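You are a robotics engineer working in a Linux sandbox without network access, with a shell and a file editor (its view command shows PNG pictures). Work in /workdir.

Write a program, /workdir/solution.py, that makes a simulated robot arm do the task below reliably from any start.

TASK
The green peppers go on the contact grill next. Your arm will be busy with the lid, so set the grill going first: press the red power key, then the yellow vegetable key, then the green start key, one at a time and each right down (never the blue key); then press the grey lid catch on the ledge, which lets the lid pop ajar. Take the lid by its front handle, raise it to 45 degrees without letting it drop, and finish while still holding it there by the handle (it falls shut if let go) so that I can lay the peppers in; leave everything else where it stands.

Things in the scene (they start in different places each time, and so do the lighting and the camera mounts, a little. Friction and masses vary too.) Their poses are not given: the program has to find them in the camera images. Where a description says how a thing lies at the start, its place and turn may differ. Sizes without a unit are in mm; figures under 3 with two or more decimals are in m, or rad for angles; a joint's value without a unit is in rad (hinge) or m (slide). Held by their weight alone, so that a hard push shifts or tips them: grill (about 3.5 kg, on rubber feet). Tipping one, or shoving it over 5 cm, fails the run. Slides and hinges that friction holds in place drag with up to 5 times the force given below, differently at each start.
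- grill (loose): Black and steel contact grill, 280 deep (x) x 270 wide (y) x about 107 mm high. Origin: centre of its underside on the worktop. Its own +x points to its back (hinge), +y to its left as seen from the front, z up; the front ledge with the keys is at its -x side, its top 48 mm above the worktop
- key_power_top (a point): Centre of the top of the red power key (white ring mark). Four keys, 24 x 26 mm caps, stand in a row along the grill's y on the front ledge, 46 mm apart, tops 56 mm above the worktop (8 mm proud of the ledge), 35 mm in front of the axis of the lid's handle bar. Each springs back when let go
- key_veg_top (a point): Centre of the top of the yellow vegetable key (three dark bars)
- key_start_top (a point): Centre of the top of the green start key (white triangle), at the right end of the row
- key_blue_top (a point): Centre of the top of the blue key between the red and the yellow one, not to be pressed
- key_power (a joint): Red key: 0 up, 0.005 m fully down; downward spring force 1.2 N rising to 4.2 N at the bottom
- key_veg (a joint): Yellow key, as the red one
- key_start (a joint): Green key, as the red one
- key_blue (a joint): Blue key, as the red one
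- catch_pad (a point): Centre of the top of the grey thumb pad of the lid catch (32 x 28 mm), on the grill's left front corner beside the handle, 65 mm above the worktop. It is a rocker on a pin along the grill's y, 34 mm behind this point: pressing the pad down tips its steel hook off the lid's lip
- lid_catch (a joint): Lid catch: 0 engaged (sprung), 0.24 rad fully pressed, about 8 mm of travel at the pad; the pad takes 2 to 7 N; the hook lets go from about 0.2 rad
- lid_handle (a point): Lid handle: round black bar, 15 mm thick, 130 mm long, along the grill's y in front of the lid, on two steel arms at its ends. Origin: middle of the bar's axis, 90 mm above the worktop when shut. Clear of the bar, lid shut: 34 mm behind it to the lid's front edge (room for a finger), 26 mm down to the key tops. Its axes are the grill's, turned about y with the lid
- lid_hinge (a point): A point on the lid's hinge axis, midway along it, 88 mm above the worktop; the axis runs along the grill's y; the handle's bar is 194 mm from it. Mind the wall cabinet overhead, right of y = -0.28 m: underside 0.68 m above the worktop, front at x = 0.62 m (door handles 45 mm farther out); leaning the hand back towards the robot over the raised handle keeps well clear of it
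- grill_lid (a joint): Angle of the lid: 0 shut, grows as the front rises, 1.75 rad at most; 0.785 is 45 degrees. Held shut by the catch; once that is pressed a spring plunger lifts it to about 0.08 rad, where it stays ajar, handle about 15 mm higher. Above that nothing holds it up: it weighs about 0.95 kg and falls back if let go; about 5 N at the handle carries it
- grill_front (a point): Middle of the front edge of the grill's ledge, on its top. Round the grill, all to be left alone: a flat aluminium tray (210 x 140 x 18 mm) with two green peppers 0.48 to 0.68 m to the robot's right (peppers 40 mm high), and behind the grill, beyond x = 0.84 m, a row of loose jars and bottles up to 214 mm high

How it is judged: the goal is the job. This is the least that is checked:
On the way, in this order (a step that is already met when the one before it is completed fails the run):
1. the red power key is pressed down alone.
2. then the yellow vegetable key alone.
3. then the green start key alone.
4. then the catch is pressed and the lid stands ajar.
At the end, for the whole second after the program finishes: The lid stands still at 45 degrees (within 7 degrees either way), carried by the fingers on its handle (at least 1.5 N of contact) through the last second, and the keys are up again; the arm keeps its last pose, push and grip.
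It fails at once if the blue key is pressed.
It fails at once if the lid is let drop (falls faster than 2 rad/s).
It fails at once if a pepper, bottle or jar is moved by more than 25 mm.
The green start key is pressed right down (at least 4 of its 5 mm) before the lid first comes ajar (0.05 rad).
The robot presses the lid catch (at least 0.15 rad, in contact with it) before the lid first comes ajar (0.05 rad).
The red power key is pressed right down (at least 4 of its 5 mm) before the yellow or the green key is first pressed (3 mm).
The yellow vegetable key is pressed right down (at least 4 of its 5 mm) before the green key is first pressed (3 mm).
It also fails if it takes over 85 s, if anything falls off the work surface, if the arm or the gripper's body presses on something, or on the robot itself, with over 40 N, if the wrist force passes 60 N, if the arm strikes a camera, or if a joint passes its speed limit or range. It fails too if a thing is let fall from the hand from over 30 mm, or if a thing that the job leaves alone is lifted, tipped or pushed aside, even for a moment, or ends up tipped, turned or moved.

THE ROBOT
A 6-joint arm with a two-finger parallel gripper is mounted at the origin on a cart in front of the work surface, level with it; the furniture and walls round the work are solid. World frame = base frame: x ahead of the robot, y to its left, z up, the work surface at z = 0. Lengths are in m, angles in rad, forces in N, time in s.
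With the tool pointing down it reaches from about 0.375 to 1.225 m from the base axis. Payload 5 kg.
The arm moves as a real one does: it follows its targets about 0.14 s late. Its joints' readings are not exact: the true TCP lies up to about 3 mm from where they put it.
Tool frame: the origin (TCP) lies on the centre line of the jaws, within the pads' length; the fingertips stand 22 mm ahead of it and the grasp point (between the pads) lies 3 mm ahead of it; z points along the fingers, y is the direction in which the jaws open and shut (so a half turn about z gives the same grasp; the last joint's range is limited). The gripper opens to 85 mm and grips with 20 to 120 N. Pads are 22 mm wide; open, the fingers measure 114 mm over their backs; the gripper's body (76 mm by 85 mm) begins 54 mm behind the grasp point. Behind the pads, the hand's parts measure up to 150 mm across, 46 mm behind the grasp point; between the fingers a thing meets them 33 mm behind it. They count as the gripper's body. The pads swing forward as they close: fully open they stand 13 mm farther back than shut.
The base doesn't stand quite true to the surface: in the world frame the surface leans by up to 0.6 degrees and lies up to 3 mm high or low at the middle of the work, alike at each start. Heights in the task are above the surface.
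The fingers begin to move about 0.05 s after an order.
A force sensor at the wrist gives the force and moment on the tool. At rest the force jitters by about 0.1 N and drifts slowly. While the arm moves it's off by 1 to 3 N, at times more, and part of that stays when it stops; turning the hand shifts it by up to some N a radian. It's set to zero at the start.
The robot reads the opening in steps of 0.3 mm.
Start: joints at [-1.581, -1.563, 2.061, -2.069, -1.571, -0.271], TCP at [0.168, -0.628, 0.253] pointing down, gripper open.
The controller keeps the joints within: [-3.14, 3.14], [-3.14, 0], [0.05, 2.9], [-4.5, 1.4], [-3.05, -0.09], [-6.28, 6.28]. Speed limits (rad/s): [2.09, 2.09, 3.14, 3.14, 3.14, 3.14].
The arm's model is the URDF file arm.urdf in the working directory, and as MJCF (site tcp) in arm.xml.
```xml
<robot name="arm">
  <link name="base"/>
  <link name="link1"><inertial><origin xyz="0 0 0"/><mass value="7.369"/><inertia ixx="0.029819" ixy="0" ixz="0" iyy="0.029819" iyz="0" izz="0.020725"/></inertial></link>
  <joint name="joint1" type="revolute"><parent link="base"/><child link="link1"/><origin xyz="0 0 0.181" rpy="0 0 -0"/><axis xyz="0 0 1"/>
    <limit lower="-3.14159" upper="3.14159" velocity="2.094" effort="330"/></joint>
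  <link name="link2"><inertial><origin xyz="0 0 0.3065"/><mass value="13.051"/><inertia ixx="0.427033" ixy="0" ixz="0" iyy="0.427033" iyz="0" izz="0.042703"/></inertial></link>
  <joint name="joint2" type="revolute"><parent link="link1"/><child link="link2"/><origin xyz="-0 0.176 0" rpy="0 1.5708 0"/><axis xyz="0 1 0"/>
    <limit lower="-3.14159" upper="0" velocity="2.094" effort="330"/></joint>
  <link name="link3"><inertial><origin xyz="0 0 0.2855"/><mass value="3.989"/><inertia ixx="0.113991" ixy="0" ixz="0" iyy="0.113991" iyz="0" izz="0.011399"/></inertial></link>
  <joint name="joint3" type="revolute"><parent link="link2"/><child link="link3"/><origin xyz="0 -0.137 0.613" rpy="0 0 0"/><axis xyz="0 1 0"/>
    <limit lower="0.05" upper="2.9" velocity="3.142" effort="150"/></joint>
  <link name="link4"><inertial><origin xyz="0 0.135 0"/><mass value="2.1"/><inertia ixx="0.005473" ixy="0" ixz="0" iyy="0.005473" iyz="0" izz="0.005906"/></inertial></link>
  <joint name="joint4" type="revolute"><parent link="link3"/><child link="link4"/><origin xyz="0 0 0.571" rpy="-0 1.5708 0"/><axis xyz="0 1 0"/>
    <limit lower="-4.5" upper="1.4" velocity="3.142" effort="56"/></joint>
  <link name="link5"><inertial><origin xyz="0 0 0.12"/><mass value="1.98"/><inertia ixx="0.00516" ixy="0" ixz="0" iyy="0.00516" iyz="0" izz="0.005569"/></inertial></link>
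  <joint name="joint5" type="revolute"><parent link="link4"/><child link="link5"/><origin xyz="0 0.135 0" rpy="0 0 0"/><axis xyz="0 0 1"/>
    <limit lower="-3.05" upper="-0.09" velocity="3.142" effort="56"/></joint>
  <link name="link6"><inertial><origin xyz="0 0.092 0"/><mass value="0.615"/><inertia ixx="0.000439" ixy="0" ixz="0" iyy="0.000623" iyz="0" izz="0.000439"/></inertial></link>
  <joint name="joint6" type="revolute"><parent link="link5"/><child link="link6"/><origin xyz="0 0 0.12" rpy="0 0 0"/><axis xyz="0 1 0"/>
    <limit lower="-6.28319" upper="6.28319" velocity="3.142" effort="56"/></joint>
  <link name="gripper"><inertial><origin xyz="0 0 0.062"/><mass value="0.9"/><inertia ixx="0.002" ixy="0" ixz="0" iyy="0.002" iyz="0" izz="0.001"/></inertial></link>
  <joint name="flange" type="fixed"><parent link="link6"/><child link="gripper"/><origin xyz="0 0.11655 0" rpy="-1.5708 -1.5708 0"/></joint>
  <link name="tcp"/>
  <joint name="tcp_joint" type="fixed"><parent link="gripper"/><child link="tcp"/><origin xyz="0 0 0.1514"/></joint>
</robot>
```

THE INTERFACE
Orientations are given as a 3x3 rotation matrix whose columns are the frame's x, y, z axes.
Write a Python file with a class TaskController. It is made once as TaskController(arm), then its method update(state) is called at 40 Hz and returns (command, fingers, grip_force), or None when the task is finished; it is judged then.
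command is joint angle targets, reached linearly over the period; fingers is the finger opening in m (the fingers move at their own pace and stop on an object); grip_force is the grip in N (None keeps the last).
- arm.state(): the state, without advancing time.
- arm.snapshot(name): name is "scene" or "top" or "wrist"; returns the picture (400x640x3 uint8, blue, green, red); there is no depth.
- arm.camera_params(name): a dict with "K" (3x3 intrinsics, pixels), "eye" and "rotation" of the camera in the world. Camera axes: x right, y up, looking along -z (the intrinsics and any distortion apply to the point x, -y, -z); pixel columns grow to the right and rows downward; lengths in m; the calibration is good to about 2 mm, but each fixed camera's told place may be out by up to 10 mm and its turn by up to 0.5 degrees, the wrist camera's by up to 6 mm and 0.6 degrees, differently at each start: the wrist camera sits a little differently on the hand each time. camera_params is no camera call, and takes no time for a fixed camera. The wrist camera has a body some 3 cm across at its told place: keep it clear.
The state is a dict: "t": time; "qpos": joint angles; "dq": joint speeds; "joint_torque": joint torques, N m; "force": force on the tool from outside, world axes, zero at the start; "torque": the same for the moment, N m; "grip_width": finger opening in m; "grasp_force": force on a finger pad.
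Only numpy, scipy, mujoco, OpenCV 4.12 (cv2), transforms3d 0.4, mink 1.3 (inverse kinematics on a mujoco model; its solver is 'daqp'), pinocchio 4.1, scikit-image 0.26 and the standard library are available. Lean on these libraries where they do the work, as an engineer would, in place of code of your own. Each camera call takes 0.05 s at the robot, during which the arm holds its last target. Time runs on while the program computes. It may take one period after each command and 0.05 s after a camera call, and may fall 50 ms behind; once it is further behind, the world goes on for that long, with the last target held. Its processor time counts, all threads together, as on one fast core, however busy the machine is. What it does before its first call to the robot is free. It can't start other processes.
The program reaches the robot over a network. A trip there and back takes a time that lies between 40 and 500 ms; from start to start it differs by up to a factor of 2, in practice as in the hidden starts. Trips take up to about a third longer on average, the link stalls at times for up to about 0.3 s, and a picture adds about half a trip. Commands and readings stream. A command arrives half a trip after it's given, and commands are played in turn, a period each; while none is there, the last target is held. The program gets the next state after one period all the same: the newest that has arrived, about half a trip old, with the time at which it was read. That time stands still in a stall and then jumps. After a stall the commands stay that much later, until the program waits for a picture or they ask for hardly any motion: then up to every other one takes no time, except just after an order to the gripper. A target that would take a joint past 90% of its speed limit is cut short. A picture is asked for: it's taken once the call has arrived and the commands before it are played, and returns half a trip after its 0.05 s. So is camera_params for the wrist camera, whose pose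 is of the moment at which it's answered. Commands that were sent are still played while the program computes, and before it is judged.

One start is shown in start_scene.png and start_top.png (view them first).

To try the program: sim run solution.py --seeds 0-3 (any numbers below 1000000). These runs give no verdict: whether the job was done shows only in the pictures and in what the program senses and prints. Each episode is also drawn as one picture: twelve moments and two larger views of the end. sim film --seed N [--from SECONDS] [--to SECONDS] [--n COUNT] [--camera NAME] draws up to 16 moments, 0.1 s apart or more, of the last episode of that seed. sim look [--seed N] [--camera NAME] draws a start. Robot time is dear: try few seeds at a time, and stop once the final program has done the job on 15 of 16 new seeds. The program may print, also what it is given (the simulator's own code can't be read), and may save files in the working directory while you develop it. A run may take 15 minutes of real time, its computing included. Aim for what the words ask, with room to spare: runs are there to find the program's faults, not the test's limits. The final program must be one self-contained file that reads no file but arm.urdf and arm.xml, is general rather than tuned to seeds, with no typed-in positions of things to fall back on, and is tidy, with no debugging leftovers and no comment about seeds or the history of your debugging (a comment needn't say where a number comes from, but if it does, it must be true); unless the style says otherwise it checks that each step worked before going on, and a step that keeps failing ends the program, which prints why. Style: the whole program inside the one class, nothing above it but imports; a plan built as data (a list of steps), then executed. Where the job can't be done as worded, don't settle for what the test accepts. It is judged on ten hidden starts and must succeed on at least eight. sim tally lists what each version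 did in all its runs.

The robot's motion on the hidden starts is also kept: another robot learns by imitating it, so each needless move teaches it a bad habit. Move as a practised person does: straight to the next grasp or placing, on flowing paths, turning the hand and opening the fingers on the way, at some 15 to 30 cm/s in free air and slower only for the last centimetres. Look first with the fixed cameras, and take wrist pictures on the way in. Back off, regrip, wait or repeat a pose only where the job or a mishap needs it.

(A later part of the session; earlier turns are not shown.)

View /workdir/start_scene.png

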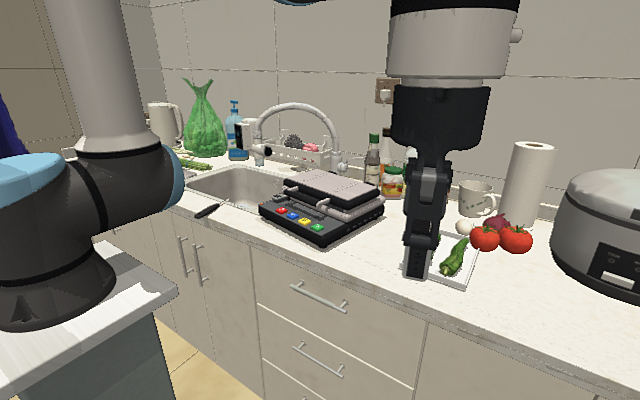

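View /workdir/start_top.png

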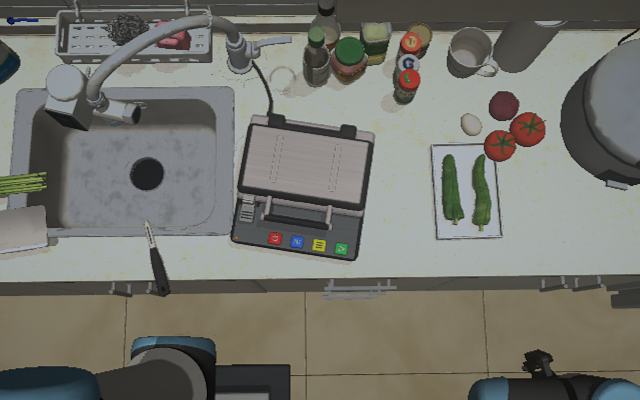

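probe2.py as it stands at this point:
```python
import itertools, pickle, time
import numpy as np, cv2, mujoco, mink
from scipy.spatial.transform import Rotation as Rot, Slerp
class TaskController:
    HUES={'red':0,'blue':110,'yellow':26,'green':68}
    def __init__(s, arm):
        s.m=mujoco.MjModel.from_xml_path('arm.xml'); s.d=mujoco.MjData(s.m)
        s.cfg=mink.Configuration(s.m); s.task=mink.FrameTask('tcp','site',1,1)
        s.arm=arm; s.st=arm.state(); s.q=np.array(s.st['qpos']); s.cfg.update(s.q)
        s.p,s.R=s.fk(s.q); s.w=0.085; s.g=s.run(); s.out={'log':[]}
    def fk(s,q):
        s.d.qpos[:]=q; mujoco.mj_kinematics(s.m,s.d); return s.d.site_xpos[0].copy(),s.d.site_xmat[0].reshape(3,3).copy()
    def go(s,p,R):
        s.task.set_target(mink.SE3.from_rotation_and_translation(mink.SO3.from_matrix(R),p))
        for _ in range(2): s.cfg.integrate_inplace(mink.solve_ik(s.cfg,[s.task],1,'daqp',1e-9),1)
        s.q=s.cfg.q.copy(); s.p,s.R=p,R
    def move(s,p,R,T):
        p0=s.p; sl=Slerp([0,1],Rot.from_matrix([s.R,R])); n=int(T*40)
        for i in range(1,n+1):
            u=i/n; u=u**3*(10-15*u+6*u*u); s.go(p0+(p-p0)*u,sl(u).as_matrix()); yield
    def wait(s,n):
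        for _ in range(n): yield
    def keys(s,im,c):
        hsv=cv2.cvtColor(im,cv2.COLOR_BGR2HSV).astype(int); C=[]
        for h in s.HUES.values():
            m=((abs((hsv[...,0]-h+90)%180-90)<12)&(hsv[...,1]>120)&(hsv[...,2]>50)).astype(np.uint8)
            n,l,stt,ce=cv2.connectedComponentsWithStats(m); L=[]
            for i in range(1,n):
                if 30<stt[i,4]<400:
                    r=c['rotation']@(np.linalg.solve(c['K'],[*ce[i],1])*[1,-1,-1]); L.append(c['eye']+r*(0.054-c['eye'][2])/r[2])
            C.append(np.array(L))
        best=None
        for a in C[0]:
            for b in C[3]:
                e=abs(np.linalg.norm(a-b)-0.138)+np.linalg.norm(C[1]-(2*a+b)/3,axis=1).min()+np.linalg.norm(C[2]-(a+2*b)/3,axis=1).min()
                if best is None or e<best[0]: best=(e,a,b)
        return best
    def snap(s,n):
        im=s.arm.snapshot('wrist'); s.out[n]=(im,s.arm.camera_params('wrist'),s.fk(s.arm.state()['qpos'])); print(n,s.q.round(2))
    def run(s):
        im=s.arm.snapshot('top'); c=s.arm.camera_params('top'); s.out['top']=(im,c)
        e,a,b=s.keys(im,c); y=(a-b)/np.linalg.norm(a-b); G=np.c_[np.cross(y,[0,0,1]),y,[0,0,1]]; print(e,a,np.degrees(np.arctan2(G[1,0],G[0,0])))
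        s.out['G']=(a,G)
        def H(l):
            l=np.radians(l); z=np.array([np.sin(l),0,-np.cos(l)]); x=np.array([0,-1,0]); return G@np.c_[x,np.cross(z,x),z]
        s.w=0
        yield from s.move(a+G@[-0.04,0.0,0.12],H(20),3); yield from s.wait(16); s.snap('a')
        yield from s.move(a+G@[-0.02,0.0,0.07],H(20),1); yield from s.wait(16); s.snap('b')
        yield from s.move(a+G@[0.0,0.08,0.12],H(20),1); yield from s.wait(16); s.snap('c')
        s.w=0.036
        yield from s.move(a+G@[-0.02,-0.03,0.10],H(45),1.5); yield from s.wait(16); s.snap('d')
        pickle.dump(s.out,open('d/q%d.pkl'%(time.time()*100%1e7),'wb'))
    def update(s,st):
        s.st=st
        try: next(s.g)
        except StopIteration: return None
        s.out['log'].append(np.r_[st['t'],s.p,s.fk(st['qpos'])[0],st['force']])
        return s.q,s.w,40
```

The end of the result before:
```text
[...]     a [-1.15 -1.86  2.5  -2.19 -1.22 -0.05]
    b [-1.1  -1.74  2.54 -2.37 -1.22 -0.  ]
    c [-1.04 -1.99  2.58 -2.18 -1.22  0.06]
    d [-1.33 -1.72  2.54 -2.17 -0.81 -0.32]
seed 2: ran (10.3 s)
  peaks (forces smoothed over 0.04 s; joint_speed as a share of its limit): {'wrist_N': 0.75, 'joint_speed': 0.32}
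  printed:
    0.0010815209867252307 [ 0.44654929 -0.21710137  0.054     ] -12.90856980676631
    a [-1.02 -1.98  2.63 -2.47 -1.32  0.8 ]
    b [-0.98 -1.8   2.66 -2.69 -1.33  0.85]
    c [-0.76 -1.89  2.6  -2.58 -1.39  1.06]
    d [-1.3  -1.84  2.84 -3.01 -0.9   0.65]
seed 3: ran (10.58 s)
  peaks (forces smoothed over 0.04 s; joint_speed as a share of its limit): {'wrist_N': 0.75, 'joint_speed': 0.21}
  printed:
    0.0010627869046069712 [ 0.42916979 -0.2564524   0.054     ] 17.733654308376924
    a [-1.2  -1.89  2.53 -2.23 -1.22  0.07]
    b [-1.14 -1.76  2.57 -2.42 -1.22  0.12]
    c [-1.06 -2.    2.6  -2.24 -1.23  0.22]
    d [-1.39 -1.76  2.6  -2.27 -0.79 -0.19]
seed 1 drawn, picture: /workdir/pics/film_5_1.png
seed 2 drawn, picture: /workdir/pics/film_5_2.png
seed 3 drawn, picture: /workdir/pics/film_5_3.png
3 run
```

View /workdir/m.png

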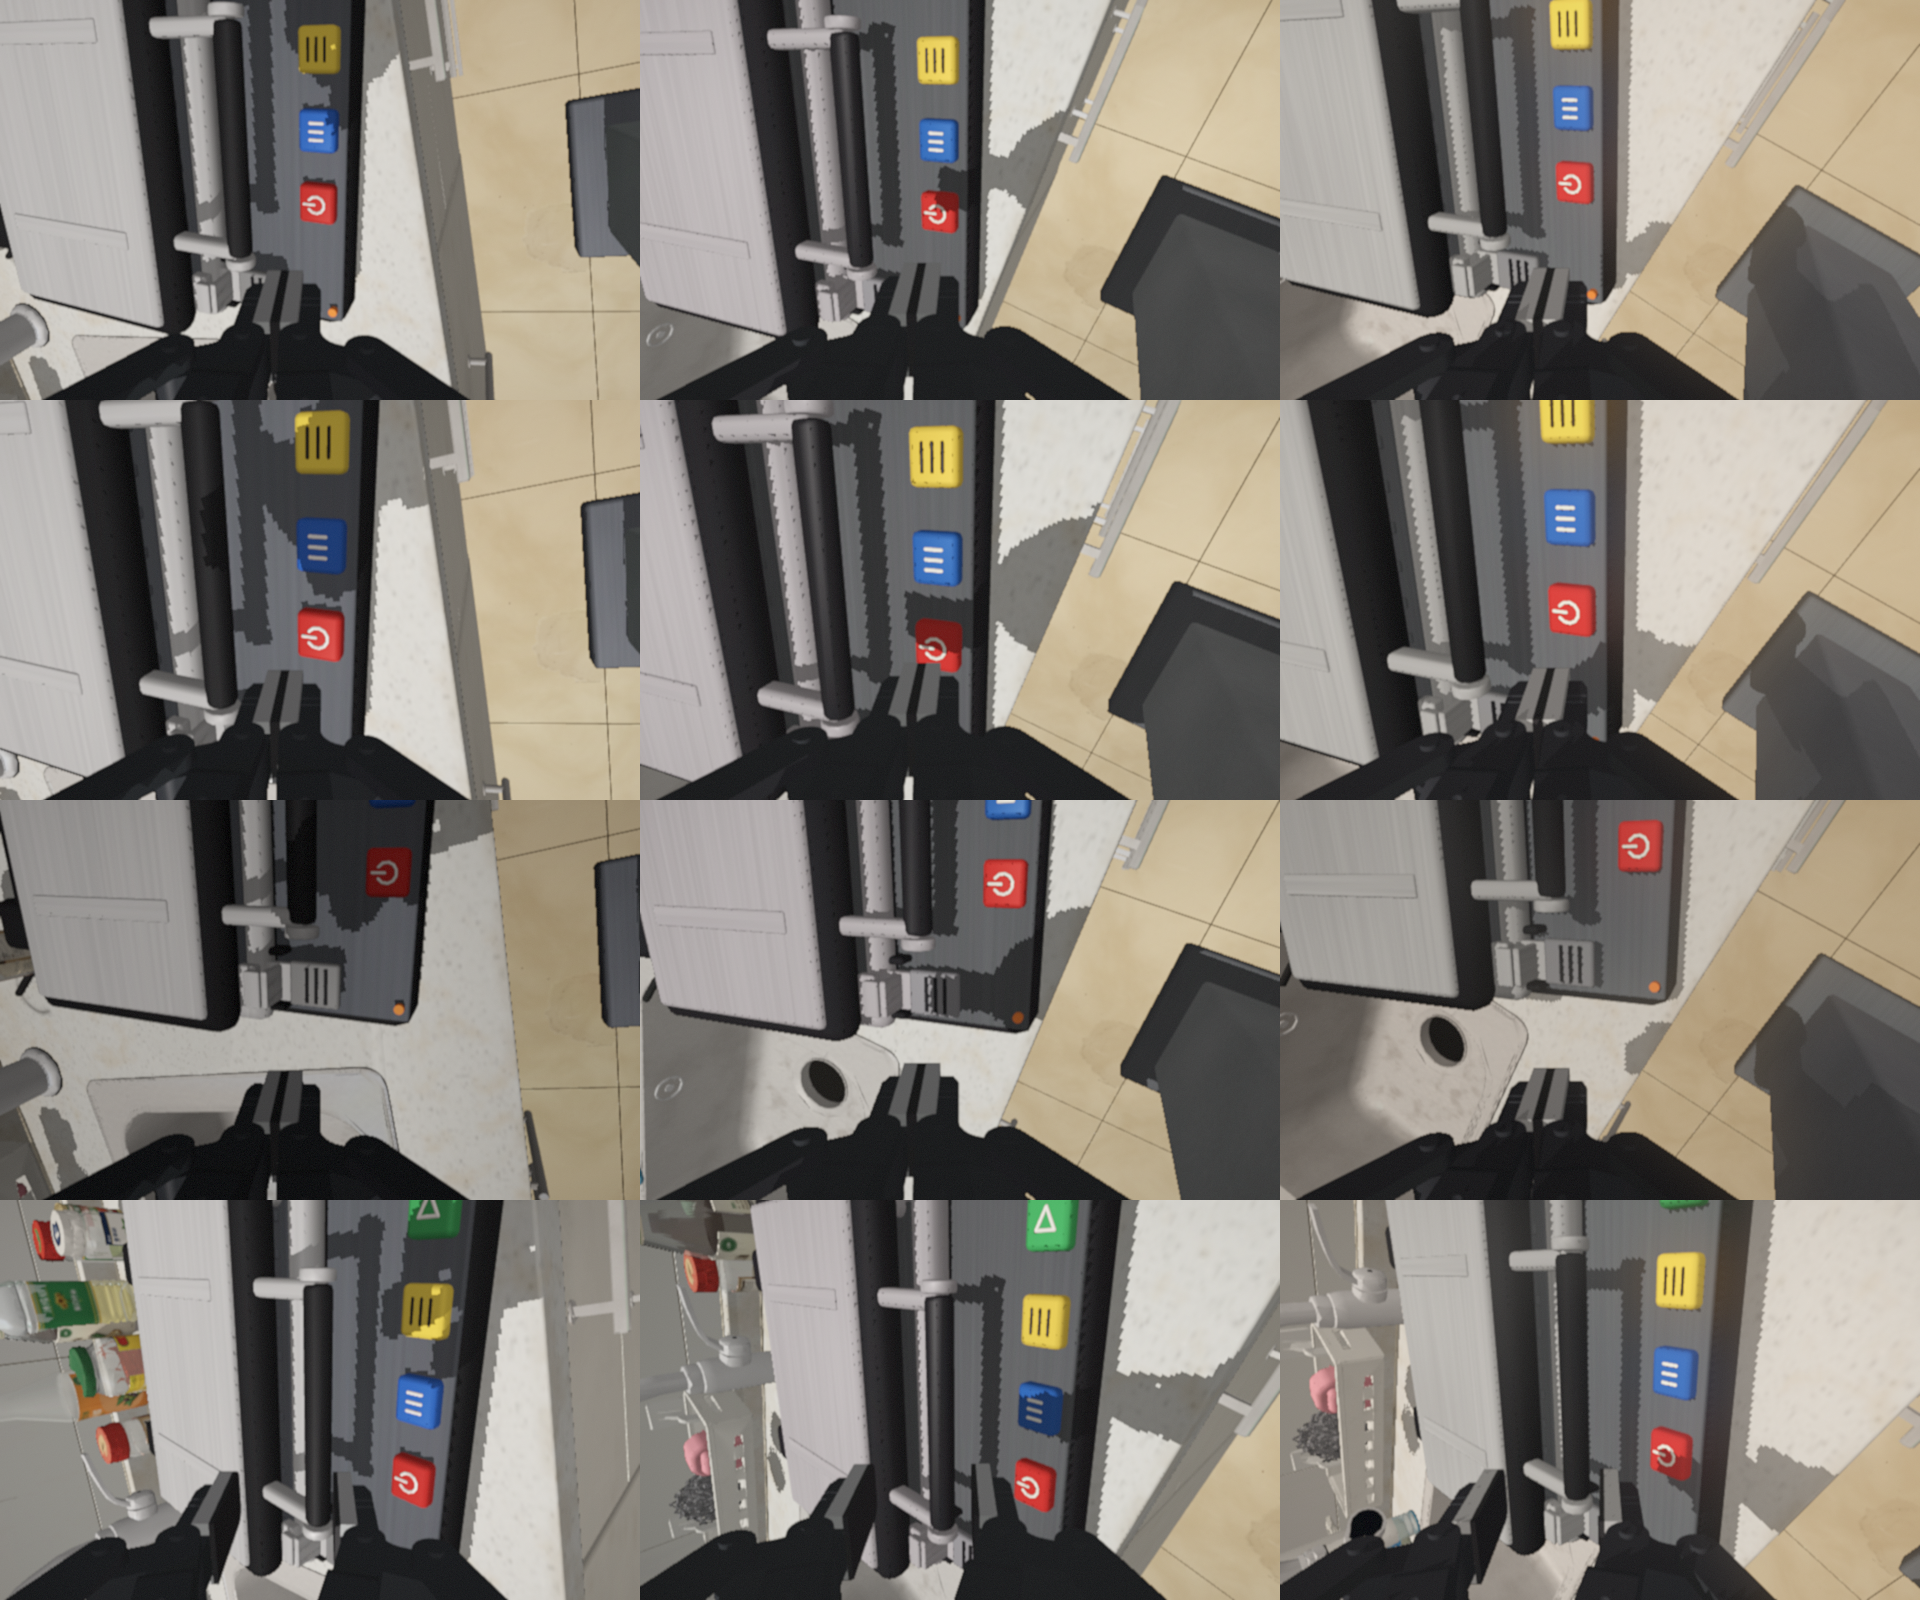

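```bash
cd /workdir; cat > z.py <<'E'
import cv2,numpy as np,pickle,glob
o=[pickle.load(open(f,'rb')) for f in sorted(glob.glob('d/q*.pkl'))]
rows=[]
for k in 'ac':
    rows.append(np.hstack([cv2.resize(np.clip(x[k][0][250:350,230:330]*1.8,0,255).astype('uint8'),None,fx=6,fy=6,interpolation=cv2.INTER_CUBIC) for x in o]))
cv2.imwrite('m.png',np.vstack(rows))
im,c,(p,R)=o[0]['a']
e=R.T@(c['eye']-p); Rc=R.T@c['rotation']; print(e,Rc)
for P in [(0.011,-0.0075,0.022),(0.011,0.0075,0.022),(0.011,-0.0075,-0.0155),(0.011,0.0075,-0.0155)]:
    v=c['K']@((Rc.T@(P-e))*[1,-1,-1]); print(v[:2]/v[2])
import matplotlib
E
python3 z.py
```

View /workdir/m.png

```text
[ 0.07750099  0.01468105 -0.1210947 ] [[-4.17458547e-04  9.53407714e-01  3.01684532e-01]
 [ 9.99999821e-01  2.68664311e-04  5.34703733e-04]
 [ 4.28738797e-04  3.01684701e-01 -9.53407655e-01]]
[264.56021498 255.15515566]
[303.85277034 255.14731559]
[247.37040301 309.26371391]
[298.29679458 309.25714662]
Traceback (most recent call last):
  File "/workdir/z.py", line 11, in <module>
    import matplotlib
ModuleNotFoundError: No module named 'matplotlib'
```

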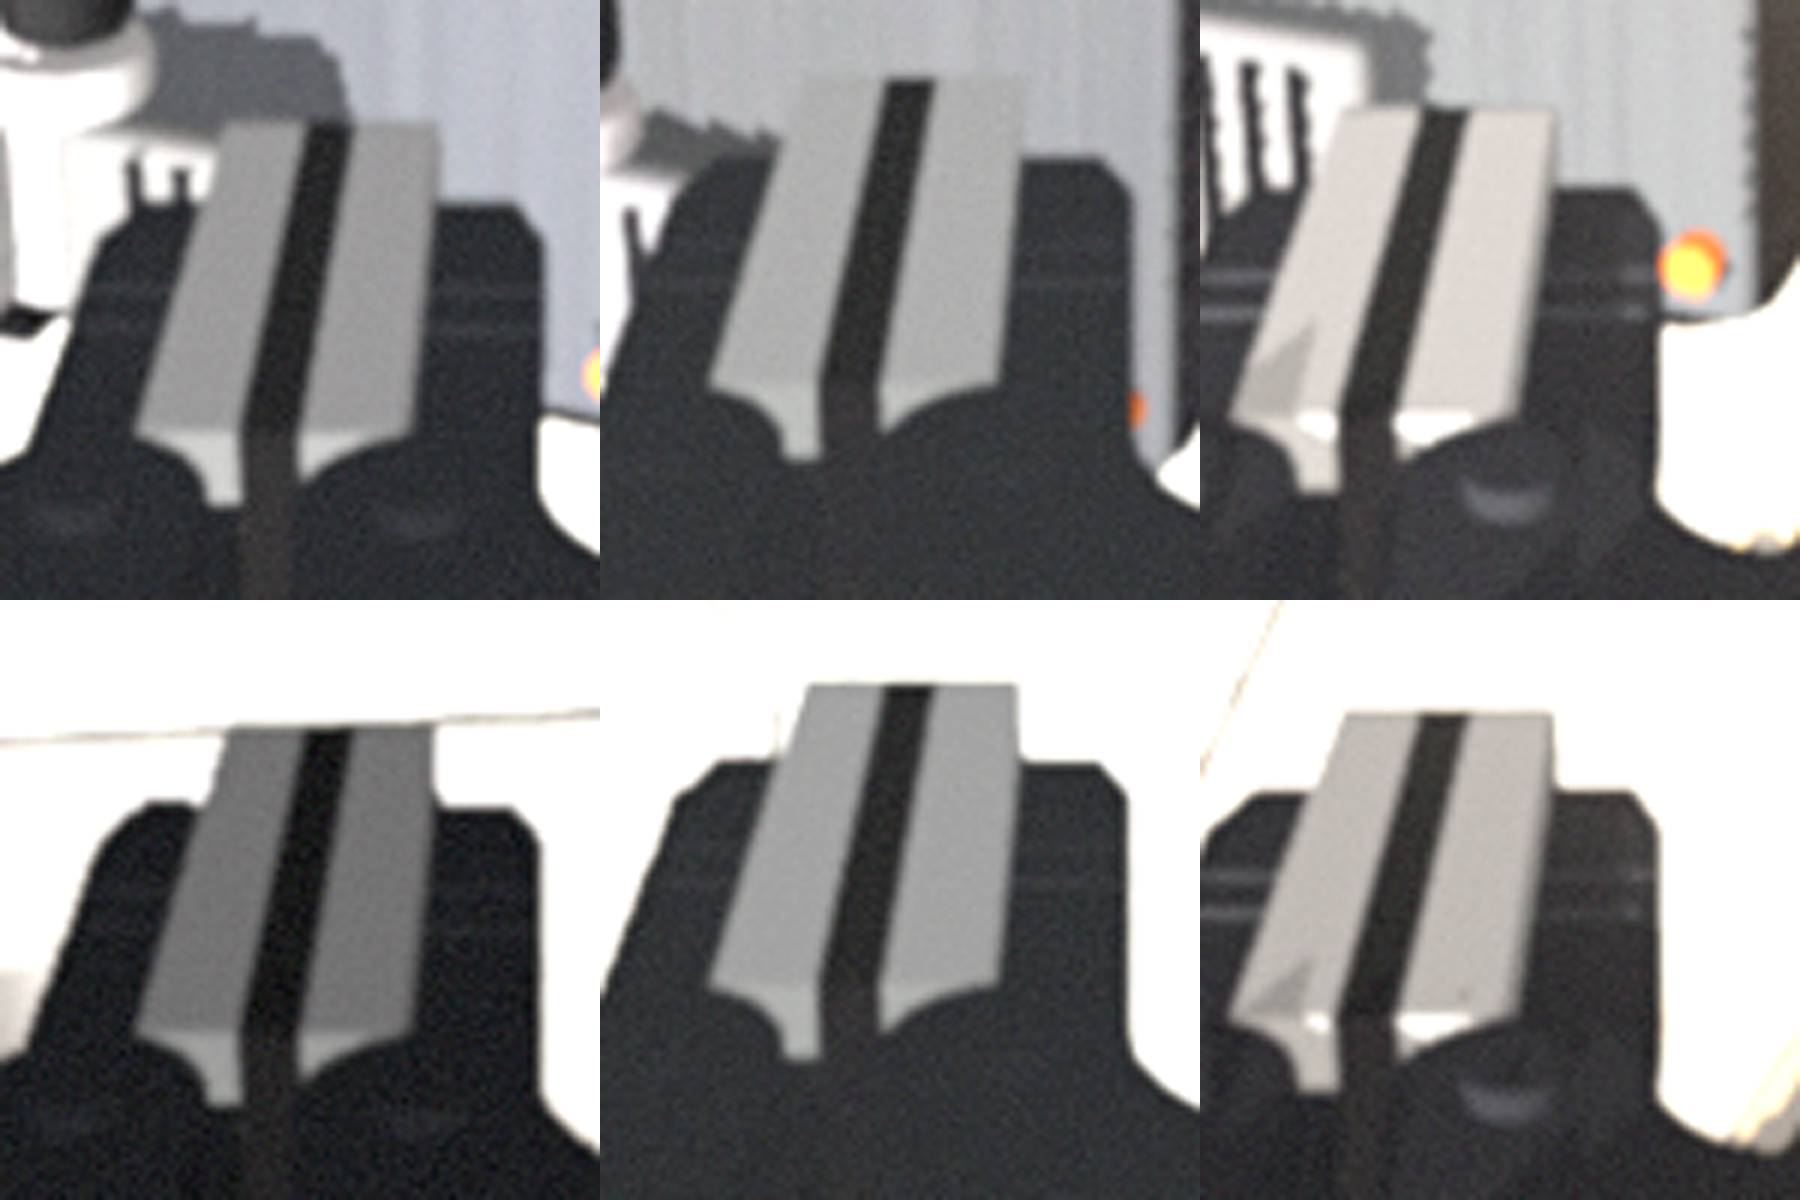

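```bash
cd /workdir; python3 - <<'E'
s=open('probe2.py').read()
a=s.index("        yield from s.move(a+G@[-0.04"); b=s.index("        pickle.dump")
s=s[:a]+'''        for i,(off,l,yw) in enumerate([([-0.04,-0.04,0.14],15,0),([0,-0.04,0.15],0,60),([0.01,-0.06,0.16],0,-50),([0,0.02,0.16],0,0),([-0.02,0.05,0.10],25,0)]):
            yield from s.move(a+G@off,Rot.from_euler('z',yw,degrees=True).as_matrix()@H(l),3 if i==0 else 1.8); yield from s.wait(16); s.snap('abcde'[i])
'''+s[b:].replace('d/q','d/r')
open('probe3.py','w').write(s)
E
sim run probe3.py --seeds 4-5 | grep -v drawn; python3 -c "
import cv2,numpy as np,pickle,glob
o=[pickle.load(open(f,'rb')) for f in sorted(glob.glob('d/r*.pkl'))]
cv2.imwrite('m.png',np.vstack([np.hstack([x[k][0] for x in o]) for k in 'abcde']))"
```

View /workdir/m.png

```text
seed 4: ran (14.58 s)
  peaks (forces smoothed over 0.04 s; joint_speed as a share of its limit): {'wrist_N': 0.37, 'joint_speed': 0.62}
  printed:
    0.0016352481313650683 [ 0.40983453 -0.25723008  0.054     ] -0.8045611361359659
    a [-1.2  -1.92  2.51 -2.25 -1.33  0.39]
    b [-0.98 -1.78  2.35 -2.14 -1.57 -0.44]
    c [-0.99 -1.75  2.31 -2.13 -1.57  1.47]
    d [-0.9  -1.86  2.38 -2.1  -1.57  0.68]
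    e [-1.17 -2.01  2.7  -2.44 -1.17  0.46]
seed 5: ran (14.82 s)
  peaks (forces smoothed over 0.04 s; joint_speed as a share of its limit): {'wrist_N': 0.4, 'joint_speed': 0.62}
  printed:
    0.0013088814540065975 [ 0.43598862 -0.25079666  0.054     ] -10.136485014850429
    a [-1.13 -1.91  2.52 -2.33 -1.36  0.64]
    b [-0.94 -1.75  2.33 -2.15 -1.57 -0.24]
    c [-0.95 -1.73  2.29 -2.13 -1.57  1.67]
    d [-0.84 -1.81  2.35 -2.11 -1.57  0.91]
    e [-1.02 -1.92  2.69 -2.64 -1.25  0.78]
2 run
```

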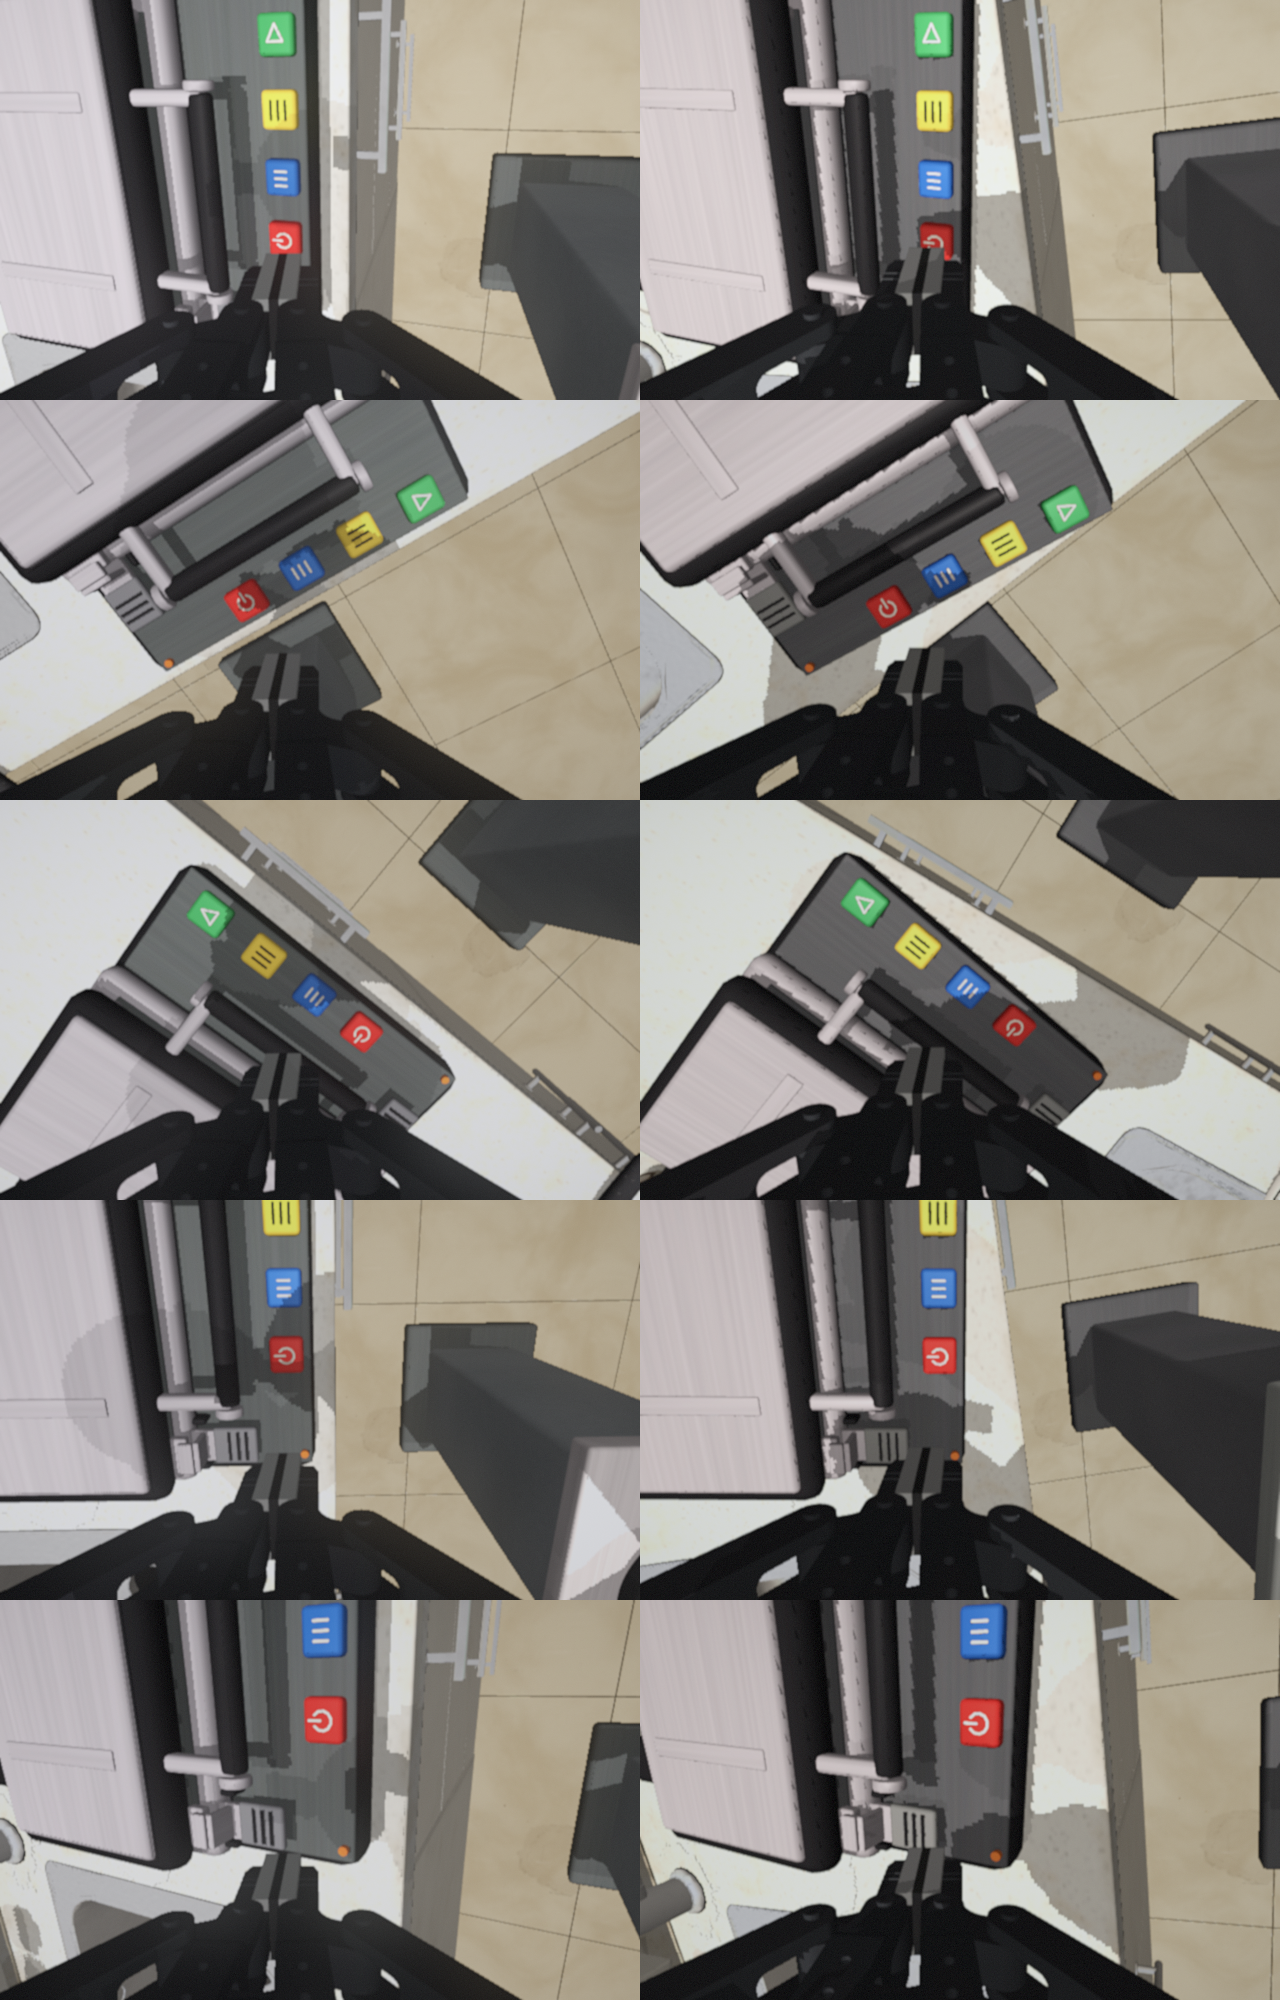

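```bash
cd /workdir; cat > ba.py <<'E'
import cv2,numpy as np,pickle,glob,time
from scipy.optimize import least_squares,minimize
from scipy.ndimage import map_coordinates
from scipy.spatial.transform import Rotation as Rot
np.set_printoptions(precision=2,suppress=True)
H=[0,110,26,68]
def blobs(im,h):
    hsv=cv2.cvtColor(im,cv2.COLOR_BGR2HSV).astype(int)
    m=((abs((hsv[...,0]-h+90)%180-90)<12)&(hsv[...,1]>110)&(hsv[...,2]>40)).astype(np.uint8)
    m=cv2.morphologyEx(m,cv2.MORPH_OPEN,np.ones((2,2)) [:1,:1])
    for c in cv2.findContours(m,cv2.RETR_EXTERNAL,cv2.CHAIN_APPROX_SIMPLE)[0]:
        c=cv2.convexHull(c); M=cv2.moments(c); x,y,w,hh=cv2.boundingRect(c)
        if M['m00']>500 and y>0: yield np.array([M['m10'],M['m01']])/M['m00'],M['m00']
def proj(K,e,R,P):
    v=(((P-e)@R)*[1,-1,-1])@K.T; return v[...,:2]/v[...,2:]
def pads(im,K,e,R):
    g=cv2.GaussianBlur(cv2.cvtColor(im,cv2.COLOR_BGR2GRAY).astype('f4'),(0,0),1.0)
    y,z=[a.ravel() for a in np.meshgrid(np.arange(-9.75,10,0.5),np.arange(-22,21,1.5))]
    keep=((z<7)|(abs(y)<6.5))&((z>-15.5)|(abs(y)>4.5)); y,z=y[keep],z[keep]
    t=((abs(y)>1.5)&(abs(y)<6.5)&(z>-15.5)).astype(float); t-=t.mean(); t/=np.linalg.norm(t)
    P=np.c_[np.full_like(y,11),y,z]/1e3
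    def sc(d):
        uv=proj(K,e+np.r_[d,0]/1e3,R,P); v=map_coordinates(g,uv.T[::-1],order=1); v-=v.mean(); return -v@t/np.linalg.norm(v)
    b=min(((a,b) for a in range(-10,11,2) for b in range(-10,11)),key=sc)
    r=minimize(sc,b,method='Nelder-Mead',options=dict(xatol=.05,fatol=1e-3,initial_simplex=b+np.array([[0,0],[1,0],[0,.5]]))); return r.x,r.fun
for f in sorted(glob.glob('d/[qr]*.pkl')):
    o=pickle.load(open(f,'rb')); a,G=o['G']; V=[k for k in 'abcde' if k in o]
    im,c,(p,R)=o['a']; K=c['K']; e0=R.T@(c['eye']-p); R0=R.T@c['rotation']
    obs=[]
    for k in V:
        im,c,(p,R)=o[k]
        for i,h in enumerate(H):
            pr=proj(K,c['eye'],c['rotation'],a-G[:,1]*.046*i)
            for ce,ar in blobs(im,h):
                if np.linalg.norm(ce-pr)<50 and not (i==0 and (k=='a' and 'e' in o or k=='b' and 'e' not in o)): obs.append((p,R,i,ce))
    def res(x):
        Gr=Rot.from_euler('z',x[3]).as_matrix()
        r=[proj(K,p+R@(e0+x[4:7]),R@R0@Rot.from_rotvec(x[7:]).as_matrix(),x[:3]-Gr[:,1]*.046*i-[0,0,.004])-ce for p,R,i,ce in obs]
        return np.r_[np.ravel(r)/.5,x[4:7]/.004,x[7:]/.006,(x[2]-.056)/.003]
    r=least_squares(res,np.r_[a,np.arctan2(G[1,0],G[0,0]),np.zeros(6)]); x=r.x
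    print(f,len(obs),'rms',np.std(r.fun[:-7])*.5,'red',x[:3]*1e3,'top err',(a-x[:3])*1e3,np.degrees(x[3]-np.arctan2(G[1,0],G[0,0])),'cam',x[4:7]*1e3,np.degrees(x[7:]))
    Rc=R0@Rot.from_rotvec(x[7:]).as_matrix(); P=np.array([.011,0,.003])
    t0=time.time()
    for k in V[:3]:
        d,s=pads(o[k][0],K,e0,R0); print('   ',d,round(s,2),proj(K,e0+np.r_[d,0]/1e3,R0,P)-proj(K,e0+x[4:7],Rc,P))
    print(time.time()-t0)
    if 'e' in o:
        Gr=Rot.from_euler('z',x[3]).as_matrix(); out=[]
        for k,z in (('d',.065),('d',.09),('b',.09),('d',.107),('b',.107)):
            im,c,(p,R)=o[k]
            X,Y=np.meshgrid(np.arange(-20,140,.5),np.arange(-130,110,.5)); P=x[:3]+np.stack([X/1e3,Y/1e3,0*X+z-.056],-1)@Gr.T
            uv=proj(K,p+R@(e0+x[4:7]),R@Rc,P).astype('f4'); w=cv2.remap(im,uv[...,0],uv[...,1],1)
            for g in range(0,320,40): w[::4,g]=(0,255,255)
            for g in range(20,480,40): w[g,::4]=(0,255,255)
            out.append(w)
        cv2.imwrite('g%s.png'%f[-5],np.hstack(out)); print('g%s.png'%f[-5]); 
        try: allo.append(np.hstack(out))
        except NameError: allo=[np.hstack(out)]
cv2.imwrite('m.png',np.vstack(allo))
E
python3 ba.py; rm g?.png
```

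View /workdir/m.png

```text
d/q2118645.pkl 9 rms 0.17440602372145406 red [ 440.72 -214.12   53.83] top err [ 5.83 -2.98  0.17] 0.12233330758427902 cam [-0.   -1.96  0.24] [-0.01 -0.2   0.56]
    [ 5.06 -0.21] -0.94 [-2.46 13.37]
    [ 5.19 -0.17] -0.94 [-2.55 13.72]
    [ 5.99 -0.03] -0.92 [-2.89 15.79]
0.051139116287231445
d/q2118648.pkl 9 rms 0.2869568410720932 red [ 431.61 -247.77   53.77] top err [-2.44 -8.68  0.23] -0.0906332794032913 cam [ 0.   -1.7   3.48] [ 0.03 -0.44  0.13]
    [2.24 0.85] -0.92 [-2.98  0.64]
    [2.25 0.85] -0.92 [-2.99  0.66]
    [2.78 0.95] -0.91 [-3.24  2.07]
0.050820112228393555
d/q2118655.pkl 7 rms 0.2999194290904999 red [ 451.36 -247.01   54.5 ] top err [-10.16   8.19  -0.5 ] 0.22051323575418033 cam [-0.    1.37  2.53] [ 0.07 -0.28 -0.05]
    [4.06 5.  ] -0.92 [-7.45  6.39]
    [3.94 4.96] -0.92 [-7.35  6.07]
    [4.77 5.2 ] -0.91 [-7.95  8.23]
0.050991058349609375
d/r2126445.pkl 15 rms 0.2684544364700167 red [ 420.11 -258.7    54.17] top err [-10.28   1.47  -0.17] 0.907643208015841 cam [-2.02 -0.3  -3.66] [ 0.21 -0.26  0.16]
    [-2.08  0.15] -0.92 [-0.34  3.35]
    [-2.87  0.  ] -0.94 [0.02 1.22]
    [-2.1   0.15] -0.93 [-0.34  3.3 ]
0.04994654655456543
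g5.png
d/r2126456.pkl 15 rms 0.25461523280943055 red [ 439.58 -248.55   54.16] top err [-3.59 -2.25 -0.16] 0.38128331731329546 cam [-4.64 -2.64 -1.67] [ 0.02 -0.37  0.69]
    [-4.4  -1.08] -0.91 [-1.67  3.14]
    [-3.47 -0.97] -0.88 [-1.91  5.65]
    [-4.65 -1.13] -0.92 [-1.53  2.46]
0.05040121078491211
g6.png
```

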